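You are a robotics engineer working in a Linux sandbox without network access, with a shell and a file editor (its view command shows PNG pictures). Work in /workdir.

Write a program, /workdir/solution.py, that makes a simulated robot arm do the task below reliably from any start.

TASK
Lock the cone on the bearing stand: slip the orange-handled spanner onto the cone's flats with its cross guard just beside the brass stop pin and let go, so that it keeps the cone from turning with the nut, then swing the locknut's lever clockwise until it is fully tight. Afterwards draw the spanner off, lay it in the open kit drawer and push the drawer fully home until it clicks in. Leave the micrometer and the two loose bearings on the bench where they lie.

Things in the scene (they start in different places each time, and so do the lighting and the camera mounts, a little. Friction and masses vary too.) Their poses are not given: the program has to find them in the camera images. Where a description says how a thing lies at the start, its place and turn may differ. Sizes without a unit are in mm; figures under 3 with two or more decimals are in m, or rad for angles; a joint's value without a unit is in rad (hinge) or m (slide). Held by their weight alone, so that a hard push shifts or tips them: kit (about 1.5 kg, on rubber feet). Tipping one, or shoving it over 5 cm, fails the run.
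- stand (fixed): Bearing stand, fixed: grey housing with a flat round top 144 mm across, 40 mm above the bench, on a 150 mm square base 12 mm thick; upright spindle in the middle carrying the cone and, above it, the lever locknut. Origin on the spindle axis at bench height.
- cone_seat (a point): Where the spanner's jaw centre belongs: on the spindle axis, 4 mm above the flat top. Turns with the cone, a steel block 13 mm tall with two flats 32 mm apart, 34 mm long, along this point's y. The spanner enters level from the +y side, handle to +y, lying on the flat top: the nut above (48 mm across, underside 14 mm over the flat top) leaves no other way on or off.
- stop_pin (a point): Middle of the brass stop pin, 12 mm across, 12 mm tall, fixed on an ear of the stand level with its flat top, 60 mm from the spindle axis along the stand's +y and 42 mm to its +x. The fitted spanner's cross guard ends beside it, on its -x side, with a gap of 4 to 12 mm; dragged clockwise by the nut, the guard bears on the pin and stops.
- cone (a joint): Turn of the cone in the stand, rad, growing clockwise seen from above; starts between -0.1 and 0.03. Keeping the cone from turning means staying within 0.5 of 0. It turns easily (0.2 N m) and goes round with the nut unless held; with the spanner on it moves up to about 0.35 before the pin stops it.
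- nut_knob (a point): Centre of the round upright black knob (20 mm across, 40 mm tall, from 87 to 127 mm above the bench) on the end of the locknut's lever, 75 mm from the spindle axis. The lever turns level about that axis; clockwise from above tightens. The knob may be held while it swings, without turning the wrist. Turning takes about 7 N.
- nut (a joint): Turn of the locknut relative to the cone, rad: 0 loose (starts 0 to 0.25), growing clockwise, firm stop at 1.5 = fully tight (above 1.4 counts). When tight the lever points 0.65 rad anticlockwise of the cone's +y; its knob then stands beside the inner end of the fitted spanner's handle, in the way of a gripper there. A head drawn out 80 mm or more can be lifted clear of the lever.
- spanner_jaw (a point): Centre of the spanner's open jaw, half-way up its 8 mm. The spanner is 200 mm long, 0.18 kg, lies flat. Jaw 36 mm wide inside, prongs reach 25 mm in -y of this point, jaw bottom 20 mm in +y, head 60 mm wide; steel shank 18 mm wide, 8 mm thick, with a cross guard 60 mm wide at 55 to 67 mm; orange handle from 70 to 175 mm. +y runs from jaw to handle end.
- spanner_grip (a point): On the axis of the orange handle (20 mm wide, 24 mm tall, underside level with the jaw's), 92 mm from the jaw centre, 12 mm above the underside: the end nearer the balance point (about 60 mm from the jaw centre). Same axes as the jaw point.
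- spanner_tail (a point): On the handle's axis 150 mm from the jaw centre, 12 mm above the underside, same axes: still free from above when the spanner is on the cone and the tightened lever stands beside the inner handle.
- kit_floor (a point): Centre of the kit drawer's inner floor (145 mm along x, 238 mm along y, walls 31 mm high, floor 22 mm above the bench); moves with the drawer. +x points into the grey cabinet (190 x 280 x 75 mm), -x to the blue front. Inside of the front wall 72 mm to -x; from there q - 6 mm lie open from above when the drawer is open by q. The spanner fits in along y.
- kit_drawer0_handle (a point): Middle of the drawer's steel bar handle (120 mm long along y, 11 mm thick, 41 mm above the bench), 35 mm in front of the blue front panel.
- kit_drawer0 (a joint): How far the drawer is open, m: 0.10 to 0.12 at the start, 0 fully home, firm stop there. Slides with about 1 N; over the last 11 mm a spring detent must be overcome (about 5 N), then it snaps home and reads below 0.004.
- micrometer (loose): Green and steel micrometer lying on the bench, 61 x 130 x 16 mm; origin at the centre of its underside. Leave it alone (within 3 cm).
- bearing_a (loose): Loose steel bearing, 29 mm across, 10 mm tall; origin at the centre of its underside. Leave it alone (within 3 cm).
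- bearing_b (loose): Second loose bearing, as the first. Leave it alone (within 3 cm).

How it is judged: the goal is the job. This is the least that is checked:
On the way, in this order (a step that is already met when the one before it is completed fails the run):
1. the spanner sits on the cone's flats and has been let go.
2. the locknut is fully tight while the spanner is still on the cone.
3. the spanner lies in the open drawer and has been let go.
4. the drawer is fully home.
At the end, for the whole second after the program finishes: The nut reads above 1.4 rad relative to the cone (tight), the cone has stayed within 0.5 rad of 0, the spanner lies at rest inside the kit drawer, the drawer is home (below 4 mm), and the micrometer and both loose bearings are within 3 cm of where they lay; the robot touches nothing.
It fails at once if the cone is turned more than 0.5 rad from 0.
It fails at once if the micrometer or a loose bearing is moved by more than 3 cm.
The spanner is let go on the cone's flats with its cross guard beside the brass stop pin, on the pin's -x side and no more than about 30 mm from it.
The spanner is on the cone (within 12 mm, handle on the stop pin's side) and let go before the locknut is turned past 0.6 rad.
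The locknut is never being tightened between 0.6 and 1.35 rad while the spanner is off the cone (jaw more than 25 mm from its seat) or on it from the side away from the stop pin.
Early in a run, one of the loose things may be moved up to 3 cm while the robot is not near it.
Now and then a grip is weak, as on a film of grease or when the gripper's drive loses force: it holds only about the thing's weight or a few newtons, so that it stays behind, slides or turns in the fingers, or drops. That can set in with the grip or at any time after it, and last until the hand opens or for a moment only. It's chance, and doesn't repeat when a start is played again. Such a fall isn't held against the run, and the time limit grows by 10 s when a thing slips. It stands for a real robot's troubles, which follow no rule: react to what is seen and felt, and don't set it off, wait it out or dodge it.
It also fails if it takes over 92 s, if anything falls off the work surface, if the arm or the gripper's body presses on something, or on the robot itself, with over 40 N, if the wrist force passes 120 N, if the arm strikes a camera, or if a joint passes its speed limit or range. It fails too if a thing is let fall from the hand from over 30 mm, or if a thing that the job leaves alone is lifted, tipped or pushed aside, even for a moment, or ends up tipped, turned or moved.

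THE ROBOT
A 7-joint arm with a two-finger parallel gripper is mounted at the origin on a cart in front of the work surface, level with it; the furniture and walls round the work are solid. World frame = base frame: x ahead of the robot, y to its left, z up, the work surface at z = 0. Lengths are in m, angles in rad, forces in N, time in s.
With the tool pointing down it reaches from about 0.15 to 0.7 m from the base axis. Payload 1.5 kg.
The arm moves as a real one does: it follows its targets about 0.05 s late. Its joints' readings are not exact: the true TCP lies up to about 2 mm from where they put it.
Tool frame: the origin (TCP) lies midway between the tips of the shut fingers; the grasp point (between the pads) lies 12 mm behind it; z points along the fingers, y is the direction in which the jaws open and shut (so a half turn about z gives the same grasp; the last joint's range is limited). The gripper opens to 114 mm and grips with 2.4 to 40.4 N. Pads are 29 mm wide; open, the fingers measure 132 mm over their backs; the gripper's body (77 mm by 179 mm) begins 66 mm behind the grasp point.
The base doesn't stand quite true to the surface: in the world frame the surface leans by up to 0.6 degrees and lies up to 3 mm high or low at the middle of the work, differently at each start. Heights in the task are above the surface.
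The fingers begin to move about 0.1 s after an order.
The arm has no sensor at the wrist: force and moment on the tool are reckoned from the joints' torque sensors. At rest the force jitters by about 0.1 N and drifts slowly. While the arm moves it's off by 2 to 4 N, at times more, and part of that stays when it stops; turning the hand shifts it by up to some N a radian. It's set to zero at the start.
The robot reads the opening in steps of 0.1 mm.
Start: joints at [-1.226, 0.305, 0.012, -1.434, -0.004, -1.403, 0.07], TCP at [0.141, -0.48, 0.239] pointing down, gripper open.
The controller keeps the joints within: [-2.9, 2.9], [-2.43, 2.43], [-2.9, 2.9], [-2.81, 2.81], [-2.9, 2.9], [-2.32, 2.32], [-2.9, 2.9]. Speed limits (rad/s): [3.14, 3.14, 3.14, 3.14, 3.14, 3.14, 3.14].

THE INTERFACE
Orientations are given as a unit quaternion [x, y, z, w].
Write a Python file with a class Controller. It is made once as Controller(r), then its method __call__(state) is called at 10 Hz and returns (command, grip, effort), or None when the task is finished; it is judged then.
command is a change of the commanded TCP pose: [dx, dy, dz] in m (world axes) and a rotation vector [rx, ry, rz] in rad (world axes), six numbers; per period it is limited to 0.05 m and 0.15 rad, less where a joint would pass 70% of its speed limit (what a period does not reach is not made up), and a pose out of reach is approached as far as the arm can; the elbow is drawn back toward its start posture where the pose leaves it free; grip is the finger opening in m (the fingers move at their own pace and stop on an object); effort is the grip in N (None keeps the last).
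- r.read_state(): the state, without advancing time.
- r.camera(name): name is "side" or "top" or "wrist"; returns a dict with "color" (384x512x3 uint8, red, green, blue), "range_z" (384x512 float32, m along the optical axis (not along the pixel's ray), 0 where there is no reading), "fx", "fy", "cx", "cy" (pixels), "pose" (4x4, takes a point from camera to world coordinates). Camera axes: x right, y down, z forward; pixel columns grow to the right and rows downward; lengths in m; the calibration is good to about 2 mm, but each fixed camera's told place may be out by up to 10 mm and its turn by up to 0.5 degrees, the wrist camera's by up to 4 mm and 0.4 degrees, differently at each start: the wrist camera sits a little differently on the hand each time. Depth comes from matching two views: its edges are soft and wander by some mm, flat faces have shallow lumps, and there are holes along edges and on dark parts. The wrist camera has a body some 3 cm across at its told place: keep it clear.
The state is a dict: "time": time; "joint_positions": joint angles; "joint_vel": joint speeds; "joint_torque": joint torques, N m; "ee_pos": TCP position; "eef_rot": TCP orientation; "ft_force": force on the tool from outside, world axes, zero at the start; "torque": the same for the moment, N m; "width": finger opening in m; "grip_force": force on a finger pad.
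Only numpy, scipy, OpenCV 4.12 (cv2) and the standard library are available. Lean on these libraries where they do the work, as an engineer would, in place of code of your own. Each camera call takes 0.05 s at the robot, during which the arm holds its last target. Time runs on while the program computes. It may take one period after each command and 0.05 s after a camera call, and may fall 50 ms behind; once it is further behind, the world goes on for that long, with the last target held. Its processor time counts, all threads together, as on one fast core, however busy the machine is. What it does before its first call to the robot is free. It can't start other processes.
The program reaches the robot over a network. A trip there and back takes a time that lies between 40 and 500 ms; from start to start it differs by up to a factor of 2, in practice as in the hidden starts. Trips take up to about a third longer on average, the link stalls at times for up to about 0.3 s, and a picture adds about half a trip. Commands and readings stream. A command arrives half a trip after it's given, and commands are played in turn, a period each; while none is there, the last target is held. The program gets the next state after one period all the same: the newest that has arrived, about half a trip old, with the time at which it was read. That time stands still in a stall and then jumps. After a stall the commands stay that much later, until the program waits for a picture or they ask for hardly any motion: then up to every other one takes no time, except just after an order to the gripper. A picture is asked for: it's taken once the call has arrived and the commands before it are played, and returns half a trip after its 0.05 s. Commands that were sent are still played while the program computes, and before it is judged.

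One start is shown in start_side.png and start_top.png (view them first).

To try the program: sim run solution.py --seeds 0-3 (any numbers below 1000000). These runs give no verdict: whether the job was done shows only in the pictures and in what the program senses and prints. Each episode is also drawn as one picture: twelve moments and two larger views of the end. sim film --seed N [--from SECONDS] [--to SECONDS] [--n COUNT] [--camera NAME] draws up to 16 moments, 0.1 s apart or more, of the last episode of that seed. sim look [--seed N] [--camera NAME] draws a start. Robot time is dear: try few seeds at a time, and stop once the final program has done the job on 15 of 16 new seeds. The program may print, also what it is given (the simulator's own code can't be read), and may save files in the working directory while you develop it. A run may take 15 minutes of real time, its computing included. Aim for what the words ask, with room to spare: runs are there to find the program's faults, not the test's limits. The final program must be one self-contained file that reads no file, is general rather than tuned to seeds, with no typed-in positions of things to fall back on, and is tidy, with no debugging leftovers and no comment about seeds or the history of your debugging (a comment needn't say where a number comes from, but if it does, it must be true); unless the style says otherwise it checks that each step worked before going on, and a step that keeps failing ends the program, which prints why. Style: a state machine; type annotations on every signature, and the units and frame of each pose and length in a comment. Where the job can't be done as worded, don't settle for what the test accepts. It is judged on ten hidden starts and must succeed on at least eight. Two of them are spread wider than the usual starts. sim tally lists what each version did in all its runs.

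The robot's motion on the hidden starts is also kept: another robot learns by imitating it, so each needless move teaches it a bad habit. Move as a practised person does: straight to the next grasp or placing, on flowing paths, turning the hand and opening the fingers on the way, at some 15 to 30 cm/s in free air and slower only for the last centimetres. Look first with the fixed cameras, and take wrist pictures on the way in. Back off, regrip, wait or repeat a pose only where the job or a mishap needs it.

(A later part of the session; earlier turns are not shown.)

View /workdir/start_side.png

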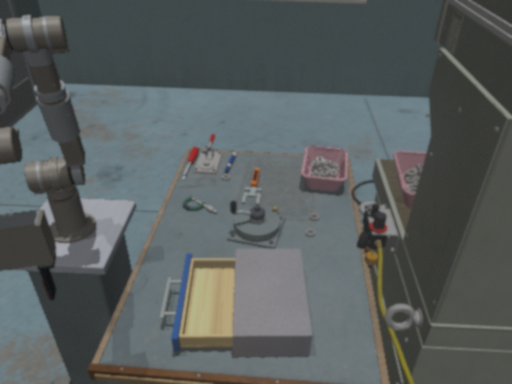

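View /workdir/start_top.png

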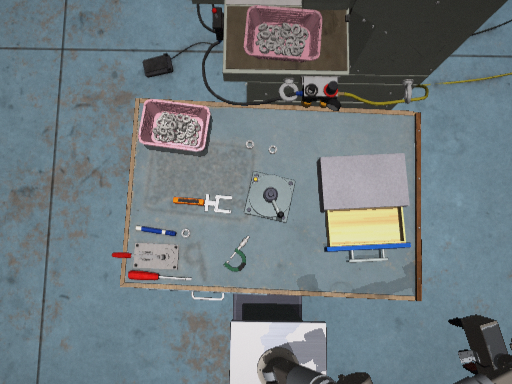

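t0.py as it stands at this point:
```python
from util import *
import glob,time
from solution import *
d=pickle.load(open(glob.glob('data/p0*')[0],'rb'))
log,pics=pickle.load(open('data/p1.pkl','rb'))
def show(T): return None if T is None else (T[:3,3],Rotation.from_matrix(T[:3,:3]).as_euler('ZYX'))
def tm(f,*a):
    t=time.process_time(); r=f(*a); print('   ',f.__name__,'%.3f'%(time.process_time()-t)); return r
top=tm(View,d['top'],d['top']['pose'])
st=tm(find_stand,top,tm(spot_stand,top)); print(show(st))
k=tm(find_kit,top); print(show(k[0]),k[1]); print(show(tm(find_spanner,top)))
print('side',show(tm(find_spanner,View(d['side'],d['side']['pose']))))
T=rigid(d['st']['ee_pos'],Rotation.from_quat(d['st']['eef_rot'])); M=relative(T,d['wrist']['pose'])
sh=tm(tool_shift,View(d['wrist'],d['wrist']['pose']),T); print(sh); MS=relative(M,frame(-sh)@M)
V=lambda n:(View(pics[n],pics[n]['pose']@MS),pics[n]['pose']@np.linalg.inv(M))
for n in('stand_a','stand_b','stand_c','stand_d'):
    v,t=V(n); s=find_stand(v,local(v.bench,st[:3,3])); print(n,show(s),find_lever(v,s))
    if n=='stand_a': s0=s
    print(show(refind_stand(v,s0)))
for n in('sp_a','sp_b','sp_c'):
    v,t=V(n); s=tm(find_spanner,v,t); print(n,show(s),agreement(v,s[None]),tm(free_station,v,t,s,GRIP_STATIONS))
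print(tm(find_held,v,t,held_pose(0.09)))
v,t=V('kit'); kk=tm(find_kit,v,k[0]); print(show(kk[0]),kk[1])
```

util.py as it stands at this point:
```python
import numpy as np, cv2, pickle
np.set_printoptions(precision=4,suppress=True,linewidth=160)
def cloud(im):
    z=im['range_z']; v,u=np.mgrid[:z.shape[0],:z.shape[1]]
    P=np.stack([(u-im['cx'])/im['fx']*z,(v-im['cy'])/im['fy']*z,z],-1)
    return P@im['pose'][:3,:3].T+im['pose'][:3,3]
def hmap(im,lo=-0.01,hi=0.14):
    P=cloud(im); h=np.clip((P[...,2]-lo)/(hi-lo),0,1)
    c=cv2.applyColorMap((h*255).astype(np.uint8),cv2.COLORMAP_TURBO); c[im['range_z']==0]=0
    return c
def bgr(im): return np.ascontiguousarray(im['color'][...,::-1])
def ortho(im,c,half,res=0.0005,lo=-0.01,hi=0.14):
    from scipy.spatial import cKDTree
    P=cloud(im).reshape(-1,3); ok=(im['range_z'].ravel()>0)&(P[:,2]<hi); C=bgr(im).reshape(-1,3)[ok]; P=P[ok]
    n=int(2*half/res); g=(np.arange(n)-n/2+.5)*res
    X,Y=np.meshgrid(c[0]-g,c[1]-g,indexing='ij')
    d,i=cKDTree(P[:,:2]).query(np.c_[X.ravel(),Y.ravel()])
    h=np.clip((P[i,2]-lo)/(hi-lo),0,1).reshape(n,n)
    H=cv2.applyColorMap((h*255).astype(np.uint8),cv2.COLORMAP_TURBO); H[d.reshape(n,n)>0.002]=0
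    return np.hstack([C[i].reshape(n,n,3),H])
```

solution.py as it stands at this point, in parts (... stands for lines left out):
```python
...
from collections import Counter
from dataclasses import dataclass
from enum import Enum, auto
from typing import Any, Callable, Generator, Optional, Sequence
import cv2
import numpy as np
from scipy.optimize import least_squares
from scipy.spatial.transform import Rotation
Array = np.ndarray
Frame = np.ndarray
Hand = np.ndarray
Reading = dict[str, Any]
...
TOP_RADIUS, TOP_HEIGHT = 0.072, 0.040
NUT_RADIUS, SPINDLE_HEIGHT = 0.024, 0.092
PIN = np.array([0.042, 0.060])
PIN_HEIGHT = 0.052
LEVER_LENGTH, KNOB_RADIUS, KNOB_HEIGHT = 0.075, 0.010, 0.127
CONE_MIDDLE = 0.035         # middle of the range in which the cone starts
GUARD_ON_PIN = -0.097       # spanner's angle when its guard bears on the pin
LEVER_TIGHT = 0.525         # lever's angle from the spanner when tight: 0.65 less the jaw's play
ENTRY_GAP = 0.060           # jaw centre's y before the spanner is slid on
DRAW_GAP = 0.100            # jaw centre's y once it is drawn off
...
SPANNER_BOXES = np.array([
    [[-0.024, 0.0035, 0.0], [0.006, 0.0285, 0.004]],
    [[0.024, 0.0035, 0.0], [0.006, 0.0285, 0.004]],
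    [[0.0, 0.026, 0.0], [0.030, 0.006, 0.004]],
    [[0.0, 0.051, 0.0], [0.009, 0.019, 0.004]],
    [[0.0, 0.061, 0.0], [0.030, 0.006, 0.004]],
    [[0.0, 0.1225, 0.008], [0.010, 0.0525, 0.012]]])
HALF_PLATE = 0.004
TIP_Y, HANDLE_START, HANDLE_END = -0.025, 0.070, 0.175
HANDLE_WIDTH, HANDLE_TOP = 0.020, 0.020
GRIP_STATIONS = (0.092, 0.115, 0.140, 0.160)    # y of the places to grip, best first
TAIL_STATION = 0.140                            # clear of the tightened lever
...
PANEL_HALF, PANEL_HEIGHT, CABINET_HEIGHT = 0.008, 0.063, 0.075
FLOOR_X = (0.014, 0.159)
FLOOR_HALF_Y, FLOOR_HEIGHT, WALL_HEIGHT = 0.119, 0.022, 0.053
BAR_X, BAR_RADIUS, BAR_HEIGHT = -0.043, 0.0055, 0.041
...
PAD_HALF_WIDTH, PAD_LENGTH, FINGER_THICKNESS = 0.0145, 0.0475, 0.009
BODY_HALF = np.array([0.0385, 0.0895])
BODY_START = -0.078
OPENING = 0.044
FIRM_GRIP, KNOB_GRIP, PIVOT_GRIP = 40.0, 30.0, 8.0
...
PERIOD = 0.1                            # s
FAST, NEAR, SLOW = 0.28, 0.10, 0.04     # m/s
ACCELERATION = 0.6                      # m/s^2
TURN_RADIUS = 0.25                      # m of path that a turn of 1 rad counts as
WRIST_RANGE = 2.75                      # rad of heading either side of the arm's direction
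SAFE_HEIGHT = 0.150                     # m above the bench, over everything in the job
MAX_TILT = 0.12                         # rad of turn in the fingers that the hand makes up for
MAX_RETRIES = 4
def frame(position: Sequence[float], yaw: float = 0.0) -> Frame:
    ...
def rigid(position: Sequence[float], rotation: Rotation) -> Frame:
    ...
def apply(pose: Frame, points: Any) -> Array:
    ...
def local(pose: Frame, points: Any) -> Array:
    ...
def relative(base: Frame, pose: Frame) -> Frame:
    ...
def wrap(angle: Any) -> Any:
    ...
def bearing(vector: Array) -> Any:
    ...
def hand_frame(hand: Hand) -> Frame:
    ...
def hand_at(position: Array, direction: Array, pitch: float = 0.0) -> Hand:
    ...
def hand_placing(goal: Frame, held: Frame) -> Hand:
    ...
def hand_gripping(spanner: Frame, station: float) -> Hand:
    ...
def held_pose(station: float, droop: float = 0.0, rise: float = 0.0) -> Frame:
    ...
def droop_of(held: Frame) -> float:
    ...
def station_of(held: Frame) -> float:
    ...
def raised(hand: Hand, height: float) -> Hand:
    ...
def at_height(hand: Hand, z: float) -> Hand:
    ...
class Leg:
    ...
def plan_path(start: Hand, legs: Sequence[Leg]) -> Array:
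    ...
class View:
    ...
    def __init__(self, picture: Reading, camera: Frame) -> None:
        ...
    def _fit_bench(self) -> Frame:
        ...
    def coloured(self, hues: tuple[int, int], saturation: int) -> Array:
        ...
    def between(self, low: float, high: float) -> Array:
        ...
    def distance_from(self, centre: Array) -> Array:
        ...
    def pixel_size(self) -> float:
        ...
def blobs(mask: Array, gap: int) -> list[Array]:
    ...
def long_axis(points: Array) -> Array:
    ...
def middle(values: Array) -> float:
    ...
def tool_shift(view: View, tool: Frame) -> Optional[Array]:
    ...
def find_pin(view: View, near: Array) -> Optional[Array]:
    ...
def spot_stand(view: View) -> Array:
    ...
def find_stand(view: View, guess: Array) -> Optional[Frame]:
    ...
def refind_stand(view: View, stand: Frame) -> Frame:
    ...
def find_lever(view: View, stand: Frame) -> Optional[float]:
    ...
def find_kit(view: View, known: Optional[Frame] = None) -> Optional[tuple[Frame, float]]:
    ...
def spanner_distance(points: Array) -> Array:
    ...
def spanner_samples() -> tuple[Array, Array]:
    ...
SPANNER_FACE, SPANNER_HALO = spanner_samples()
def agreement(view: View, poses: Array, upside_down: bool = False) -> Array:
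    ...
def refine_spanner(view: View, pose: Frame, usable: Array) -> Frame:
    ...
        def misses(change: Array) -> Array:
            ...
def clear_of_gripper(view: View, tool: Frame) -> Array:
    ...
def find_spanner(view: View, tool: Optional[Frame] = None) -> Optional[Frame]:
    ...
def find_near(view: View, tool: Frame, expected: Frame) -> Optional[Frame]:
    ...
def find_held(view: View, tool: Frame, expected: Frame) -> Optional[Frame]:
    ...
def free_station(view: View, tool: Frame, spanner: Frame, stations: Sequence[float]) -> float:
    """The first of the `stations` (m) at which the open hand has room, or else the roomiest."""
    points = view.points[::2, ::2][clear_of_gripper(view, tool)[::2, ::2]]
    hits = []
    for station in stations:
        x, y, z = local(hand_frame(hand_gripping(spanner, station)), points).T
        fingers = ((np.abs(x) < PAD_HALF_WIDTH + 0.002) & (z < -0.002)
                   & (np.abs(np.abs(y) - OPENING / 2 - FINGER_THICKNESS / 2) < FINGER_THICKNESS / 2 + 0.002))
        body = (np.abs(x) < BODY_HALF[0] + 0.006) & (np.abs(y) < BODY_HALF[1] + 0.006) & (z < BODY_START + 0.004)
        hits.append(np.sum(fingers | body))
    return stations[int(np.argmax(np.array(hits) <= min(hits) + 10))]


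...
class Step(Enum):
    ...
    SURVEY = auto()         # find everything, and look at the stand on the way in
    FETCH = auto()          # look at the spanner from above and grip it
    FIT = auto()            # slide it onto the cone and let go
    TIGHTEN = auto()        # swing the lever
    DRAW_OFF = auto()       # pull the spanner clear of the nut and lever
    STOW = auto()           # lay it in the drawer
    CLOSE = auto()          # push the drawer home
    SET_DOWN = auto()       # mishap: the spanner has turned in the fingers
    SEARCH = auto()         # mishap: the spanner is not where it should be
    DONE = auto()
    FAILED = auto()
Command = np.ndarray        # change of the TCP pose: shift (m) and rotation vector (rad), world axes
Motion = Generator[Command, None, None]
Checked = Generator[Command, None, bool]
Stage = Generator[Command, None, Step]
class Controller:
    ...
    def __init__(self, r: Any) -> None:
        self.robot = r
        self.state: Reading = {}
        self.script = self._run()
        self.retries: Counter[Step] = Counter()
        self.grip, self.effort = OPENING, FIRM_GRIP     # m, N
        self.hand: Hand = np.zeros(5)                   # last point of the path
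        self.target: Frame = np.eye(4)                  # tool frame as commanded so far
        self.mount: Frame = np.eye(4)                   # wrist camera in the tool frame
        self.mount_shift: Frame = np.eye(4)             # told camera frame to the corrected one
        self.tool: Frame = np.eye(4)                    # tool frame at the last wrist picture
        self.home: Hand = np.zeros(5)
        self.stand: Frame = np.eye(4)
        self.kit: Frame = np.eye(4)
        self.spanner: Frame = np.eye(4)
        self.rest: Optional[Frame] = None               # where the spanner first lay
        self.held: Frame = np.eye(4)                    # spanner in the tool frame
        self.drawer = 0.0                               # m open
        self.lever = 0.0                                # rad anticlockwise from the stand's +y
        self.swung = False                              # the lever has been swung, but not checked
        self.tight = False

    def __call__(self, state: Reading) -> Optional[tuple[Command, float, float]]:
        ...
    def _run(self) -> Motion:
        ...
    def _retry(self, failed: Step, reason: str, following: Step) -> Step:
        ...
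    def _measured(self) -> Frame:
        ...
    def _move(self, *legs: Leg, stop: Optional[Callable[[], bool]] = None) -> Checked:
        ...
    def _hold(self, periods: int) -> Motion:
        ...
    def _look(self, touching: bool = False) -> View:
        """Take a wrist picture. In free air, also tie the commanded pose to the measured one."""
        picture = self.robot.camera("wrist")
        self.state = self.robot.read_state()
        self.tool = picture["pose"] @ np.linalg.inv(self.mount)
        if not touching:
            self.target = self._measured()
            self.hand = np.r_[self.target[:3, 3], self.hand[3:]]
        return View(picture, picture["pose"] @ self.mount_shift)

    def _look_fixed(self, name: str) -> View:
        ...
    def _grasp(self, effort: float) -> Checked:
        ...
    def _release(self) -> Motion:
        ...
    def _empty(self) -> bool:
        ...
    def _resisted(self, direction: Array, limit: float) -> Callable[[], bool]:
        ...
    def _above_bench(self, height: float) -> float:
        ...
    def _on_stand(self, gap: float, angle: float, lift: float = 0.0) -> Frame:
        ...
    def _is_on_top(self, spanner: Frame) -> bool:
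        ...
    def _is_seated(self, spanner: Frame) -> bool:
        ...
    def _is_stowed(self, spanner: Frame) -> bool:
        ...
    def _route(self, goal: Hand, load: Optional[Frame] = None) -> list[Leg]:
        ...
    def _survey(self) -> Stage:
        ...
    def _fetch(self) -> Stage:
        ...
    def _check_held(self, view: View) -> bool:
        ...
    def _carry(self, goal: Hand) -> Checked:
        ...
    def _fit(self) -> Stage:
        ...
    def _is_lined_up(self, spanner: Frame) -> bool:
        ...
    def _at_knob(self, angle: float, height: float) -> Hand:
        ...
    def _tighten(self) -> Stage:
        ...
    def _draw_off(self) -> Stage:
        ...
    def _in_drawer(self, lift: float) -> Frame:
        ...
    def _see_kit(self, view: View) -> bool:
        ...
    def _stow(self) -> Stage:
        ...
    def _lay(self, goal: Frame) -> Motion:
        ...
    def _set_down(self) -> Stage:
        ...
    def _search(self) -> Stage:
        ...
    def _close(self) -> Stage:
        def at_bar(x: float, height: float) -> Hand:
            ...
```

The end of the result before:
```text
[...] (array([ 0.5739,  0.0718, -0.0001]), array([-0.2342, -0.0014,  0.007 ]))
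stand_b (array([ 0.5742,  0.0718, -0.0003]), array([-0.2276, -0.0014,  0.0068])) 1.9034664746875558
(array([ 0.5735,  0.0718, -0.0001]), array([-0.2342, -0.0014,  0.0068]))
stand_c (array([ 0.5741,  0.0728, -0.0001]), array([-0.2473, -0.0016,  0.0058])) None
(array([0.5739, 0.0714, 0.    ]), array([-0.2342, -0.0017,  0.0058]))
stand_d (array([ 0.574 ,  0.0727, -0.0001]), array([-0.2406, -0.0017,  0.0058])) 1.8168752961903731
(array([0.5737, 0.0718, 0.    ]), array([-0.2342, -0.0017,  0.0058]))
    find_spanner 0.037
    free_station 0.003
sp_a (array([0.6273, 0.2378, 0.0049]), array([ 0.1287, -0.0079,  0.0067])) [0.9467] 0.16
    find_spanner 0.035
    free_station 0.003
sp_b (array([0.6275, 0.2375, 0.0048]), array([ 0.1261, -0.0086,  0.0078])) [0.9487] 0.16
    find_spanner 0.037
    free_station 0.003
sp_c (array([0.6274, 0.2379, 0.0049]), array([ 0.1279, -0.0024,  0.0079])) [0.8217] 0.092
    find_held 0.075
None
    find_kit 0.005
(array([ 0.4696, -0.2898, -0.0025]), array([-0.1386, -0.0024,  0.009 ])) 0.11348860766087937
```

```bash
cd /workdir; python - <<'E'
s=open('solution.py').read()
s=s.replace("""    points = view.points[::2, ::2][clear_of_gripper(view, tool)[::2, ::2]]
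""","""    solid = cv2.dilate(view.depth, np.ones((3, 3), np.uint8)) - view.depth < 0.006    # no smeared edges
    points = view.points[solid & clear_of_gripper(view, tool) & view.between(0.004, 0.14)][::3]
""")
open('solution.py','w').write(s)
E
OMP_NUM_THREADS=1 python t0.py | grep sp_
cat > run.sh <<'E'
#!/bin/bash
cd /workdir; cat solution.py dbg_tail.py > dbg.py; sim run dbg.py --seeds $1
E
chmod +x run.sh; ./run.sh 0
```

```text
sp_a (array([0.6273, 0.2378, 0.0049]), array([ 0.1287, -0.0079,  0.0067])) [0.9467] 0.092
sp_b (array([0.6275, 0.2375, 0.0048]), array([ 0.1261, -0.0086,  0.0078])) [0.9487] 0.092
sp_c (array([0.6274, 0.2379, 0.0049]), array([ 0.1279, -0.0024,  0.0079])) [0.8217] 0.092
seed 0: ran (35.12 s, 0.25 s of it while the program computed)
  peaks (forces smoothed over 0.04 s; joint_speed as a share of its limit): {'wrist_N': 7.14, 'joint_speed': 0.3}
  printed:
      0.0 s  SURVEY
      3.8 s  FETCH
      6.8 s  FIT
     10.1 s  TIGHTEN
    TIGHTEN: the spanner is not seen on the cone.
     11.8 s  FETCH
     14.4 s  FIT
     15.3 s  TIGHTEN
    TIGHTEN: the spanner is not seen on the cone.
     17.0 s  FETCH
     19.6 s  FIT
     20.5 s  TIGHTEN
    TIGHTEN: the spanner is not seen on the cone.
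     22.1 s  FETCH
     25.1 s  FIT
     26.3 s  TIGHTEN
    TIGHTEN: the spanner is not seen on the cone.
     28.0 s  FETCH
     31.0 s  FIT
     31.8 s  TIGHTEN
    Giving up, TIGHTEN keeps failing: the spanner is not seen on the cone.
     33.7 s  FAILED
    saved run_1799221536.75.pkl shift [ 0.0017 -0.0012  0.0043] drawer 0.1175 lever 1.905
seed 0 drawn, picture: /workdir/pics/film_3_0.png
1 run
```

```bash
cd /workdir; cat > v.py <<'E'
import sys,glob
from util import *
from solution import *
def load(k=-1):
    f=sorted(glob.glob('data/run_*'))[k] if isinstance(k,int) else glob.glob('data/run_*%s*'%k)[0]
    return pickle.load(open(f,'rb'))
def show(T): return None if T is None else np.r_[T[:3,3]*1000,Rotation.from_matrix(T[:3,:3]).as_euler('ZYX')].round(3)
def V(p): return (View(p,p['pose']@p['mount_shift']),p['pose']@np.linalg.inv(p['mount'])) if p['name']=='wrist' else (View(p,p['pose']),None)
def sheet(pics,out='m.png',n=4):
    ims=[]
    for i,p in enumerate(pics):
        I=bgr(p); cv2.putText(I,'%d %.1f'%(i,p['st']['time']),(5,370),0,0.7,(0,255,255),2); ims.append(I)
    while len(ims)%n: ims.append(ims[0]*0)
    cv2.imwrite(out,np.vstack([np.hstack(ims[i:i+n]) for i in range(0,len(ims),n)]))
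def trace(log,fin,a,b,step=1):
    for st,h,g,e,c in log[::step]:
        if a<=st['time']<=b: print('%.2f'%st['time'],(local(fin['stand'],h[:3])*1000).round(1),(local(fin['stand'],st['ee_pos'])*1000).round(1),'F',(st['ft_force']@fin['stand'][:3,:3]).round(1),'w %.1f/%.0f g %.1f'%(st['width']*1000,g*1000,st['grip_force']),'cpu %.2f'%c if c>0.05 else '')
E
python -c "
from v import *
log,pics,fin=load(); sheet(pics[:8]); trace(log,fin,5.5,10.5)
for p in pics[3:8]:
    v,t=V(p)
    for e in (p['spanner'],t@p['held']):
        s=refine_spanner(v,e,clear_of_gripper(v,t)); print(show(relative(fin['stand'],s)),agreement(v,s[None]),show(relative(t,s)))
"
```

View /workdir/m.png

```text
5.56 [-18.8 246.1  64.2] [-17.1 235.1  79.1] F [-0.5  0.3 -0.3] w 44.0/44 g 0.0 
5.65 [-18.5 253.1  49.7] [-16.1 236.1  74.6] F [ 0.1 -1.4  0.3] w 44.0/44 g 0.0 
5.76 [-18.3 258.7  34. ] [-17.2 244.1  63.7] F [-1.5  1.3 -1. ] w 44.0/44 g 0.0 
5.85 [-18.3 260.5  21.3] [-18.2 251.9  50.1] F [-0.   0.9 -0.8] w 44.0/44 g 0.0 
5.96 [-18.3 260.6  12. ] [-19.8 261.   32.6] F [ 0.1 -1.1  0.2] w 44.0/44 g 0.0 
6.05 [-18.3 260.5   6.5] [-21.2 267.8  22.3] F [-0.8  0.8 -0.3] w 44.0/44 g 0.0 
6.16 [-18.3 260.5   5.2] [-19.9 263.7  12.5] F [-0.8  1.  -1.3] w 44.0/44 g 0.0 
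6.25 [-18.3 260.5   5.2] [-18.5 261.2   7.2] F [-0.5  0.9 -1.2] w 44.0/0 g 0.0 
6.36 [-18.3 260.5   5.2] [-17.  259.8   5.5] F [ 0.4  0.9 -0. ] w 44.0/0 g 0.0 
6.45 [-18.3 260.5   5.2] [-16.7 258.8   5.4] F [0.  0.6 0.1] w 42.1/0 g 0.0 
6.55 [-18.3 260.5   5.2] [-18.1 258.8   5.2] F [-0.6  0.1 -0.3] w 32.6/0 g 0.0 
6.65 [-18.3 260.5   5.2] [-19.3 259.8   4.7] F [-0.4  0.5 -0.4] w 21.6/0 g 0.7 
6.76 [-18.3 260.5   6.6] [-19.6 260.4   4.6] F [0.2 1.3 0.6] w 19.9/0 g 40.0 
6.86 [-18.3 260.6  12.3] [-19.6 260.4   4.7] F [-0.4  1.4 -0.8] w 19.9/0 g 40.0 
6.95 [-18.2 259.7  22.2] [-19.9 260.3   4.8] F [-0.6  0.1 -2.4] w 19.9/0 g 40.0 
7.06 [-17.6 255.5  31.7] [-20.8 260.5   7.2] F [-0.9  0.2 -3.3] w 19.9/0 g 40.0 
7.16 [-16.6 247.3  38.9] [-22.1 260.4  15.4] F [ 0.5 -0.  -2.7] w 19.9/0 g 40.0 
7.26 [-15.  235.1  46.5] [-20.6 257.6  27.6] F [-0.7  1.1 -3.1] w 19.9/0 g 40.0 
7.35 [-12.9 218.3  54.4] [-16.9 252.   38.2] F [ 1.2  1.5 -2.3] w 19.9/0 g 40.0 
7.46 [-10.4 198.5  59. ] [-15.3 236.9  47.2] F [ 0.2  1.7 -2.8] w 19.9/0 g 40.0 
7.55 [ -8.1 180.5  60.2] [-13.5 220.2  54.3] F [-0.2  1.8 -2.2] w 19.9/0 g 40.0 
7.66 [ -6.4 167.   60.3] [ -9.7 198.1  60.1] F [ 0.9  0.7 -2.2] w 19.9/0 g 40.0 
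7.76 [ -5.3 157.9  60.4] [ -7.3 177.8  61.6] F [ 1.   0.9 -2. ] w 19.9/0 g 40.0 
7.86 [ -4.7 153.4  60.5] [ -3.9 161.4  61.4] F [ 2.9 -0.7 -1.8] w 19.9/0 g 40.0 
7.95 [ -4.5 152.3  60.5] [ -4.2 155.5  61. ] F [-0.2 -0.  -2.4] w 19.9/0 g 40.0 
8.06 [ -4.8 151.9  59.1] [ -4.8 152.6  60.6] F [ 2.1  1.  -2.5] w 19.9/0 g 40.0 
8.28 [ -4.7 150.5  54.5] [ -4.7 153.   60.3] F [ 0.7 -0.1 -1.3] w 19.9/0 g 40.0 
8.38 [ -4.4 147.1  49.1] [ -4.4 154.3  59.2] F [ 0.8 -0.8 -2.2] w 19.9/0 g 40.0 
8.48 [ -4.2 141.2  47.1] [ -5.6 154.   56.2] F [ 2.2 -0.  -2.1] w 19.9/0 g 40.0 
8.57 [ -4.  135.2  47. ] [ -4.9 150.5  52.6] F [ 1.1 -0.1 -3. ] w 19.9/0 g 40.0 
8.68 [ -3.8 131.   47. ] [ -4.9 143.3  47.8] F [ 2.1  0.2 -2.5] w 19.9/0 g 40.0 
8.78 [ -3.7 127.2  47. ] [ -4.8 135.5  44.9] F [ 1.4  0.2 -2.8] w 19.9/0 g 40.0 
8.88 [ -3.6 123.3  47. ] [ -3.8 129.4  45.1] F [ 0.6  0.9 -3.5] w 19.9/0 g 40.0 
8.97 [ -3.4 118.8  47. ] [ -2.2 124.8  45.7] F [ 1.9 -1.2 -2.3] w 19.9/0 g 40.0 
9.07 [ -3.2 113.6  46.9] [ -2.6 121.8  46.3] F [ 0.5 -1.1 -2.8] w 19.9/0 g 40.0 
9.18 [ -3.  108.   46.7] [ -3.5 119.2  46.6] F [ 1.4  1.  -1.7] w 19.9/0 g 40.0 
9.28 [ -2.8 102.3  46.6] [ -4.8 116.6  46.6] F [ 0.4  1.6 -1.2] w 19.9/0 g 40.0 
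9.38 [-2.7 97.1 46.3] [ -3.8 109.1  46.7] F [ 1.   0.3 -4. ] w 19.9/0 g 40.0 
9.45 [-2.5 93.4 45.8] [ -3.2 104.6  46.7] F [ 1.   0.1 -2.4] w 19.9/0 g 40.0 
9.58 [-2.5 92.3 45.5] [-2.7 96.9 46.5] F [ 0.  -0.  -1.5] w 19.9/0 g 40.0 
9.68 [-2.5 92.3 45.5] [-2.3 92.8 46. ] F [ 1.1 -1.6 -1.9] w 19.9/44 g 40.0 
9.93 [-2.5 92.3 45.5] [-2.  91.6 45.5] F [ 1.4 -0.7 -0.3] w 19.9/44 g 40.0 
10.03 [-2.5 92.3 45.5] [-2.6 93.  45.9] F [-0.6  0.5 -1.1] w 22.9/44 g 0.0 
10.13 [-2.5 92.3 46.9] [-2.4 92.5 46.1] F [ 2.2  1.2 -0.2] w 33.0/44 g 0.0 
10.22 [-2.5 92.3 52.6] [-2.8 92.3 46.1] F [ 1.8 -0.2 -1. ] w 41.3/44 g 0.0 
10.32 [-2.5 92.4 63.9] [-3.6 92.2 46.8] F [ 1.6  0.3 -0.4] w 43.8/44 g 0.0 
10.43 [-2.4 92.5 80.8] [-4.9 91.1 51.7] F [ 1.4  0.6 -1.7] w 44.0/44 g 0.0 
[ 16.2   165.038   3.718   0.462   0.003   0.002] [-0.319] [81.231 -8.693 76.873 -1.68   0.002 -3.136]
[-19.772 238.667  80.322  -1.218  -0.004   3.137] [-0.87] [ 0.  0.  0.  0.  0. -0.]
[ 14.362 174.525   3.802   0.363  -0.      0.004] [-0.07] [-21.977 -20.05   56.609  -1.902   0.004  -3.138]
[-1.61  60.11  60.148  0.041 -0.001 -0.002] [0.693] [91.946 -0.258  0.478 -1.58   0.005  3.141]
[-16.762  92.269  60.081  -0.427  -0.011   0.047] [-0.0747] [ -1.895  15.044 -14.369  -1.122   0.013  -3.094]
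[ 0.804 -1.205 45.31   0.022 -0.003 -0.002] [0.6059] [91.944 -0.492  0.358 -1.571  0.006  3.139]
[ 1.164  1.571 44.107  0.042  0.002  0.005] [0.0876] [-25.923 -71.46  106.695  -1.61   -0.001  -3.132]
[ -69.478 -115.845  151.159    0.002   -0.005   -0.008] [-0.73] [91.944 -0.492  0.358 -1.571  0.006  3.139]
[ 1.092  0.671 43.769  0.037 -0.002  0.002] [0.8761] [91.37  -0.455 82.164 -1.583  0.001 -3.136]
[  1.1     0.403 125.576   0.024  -0.006  -0.006] [-0.74] [91.944 -0.492  0.358 -1.571  0.006  3.139]
```

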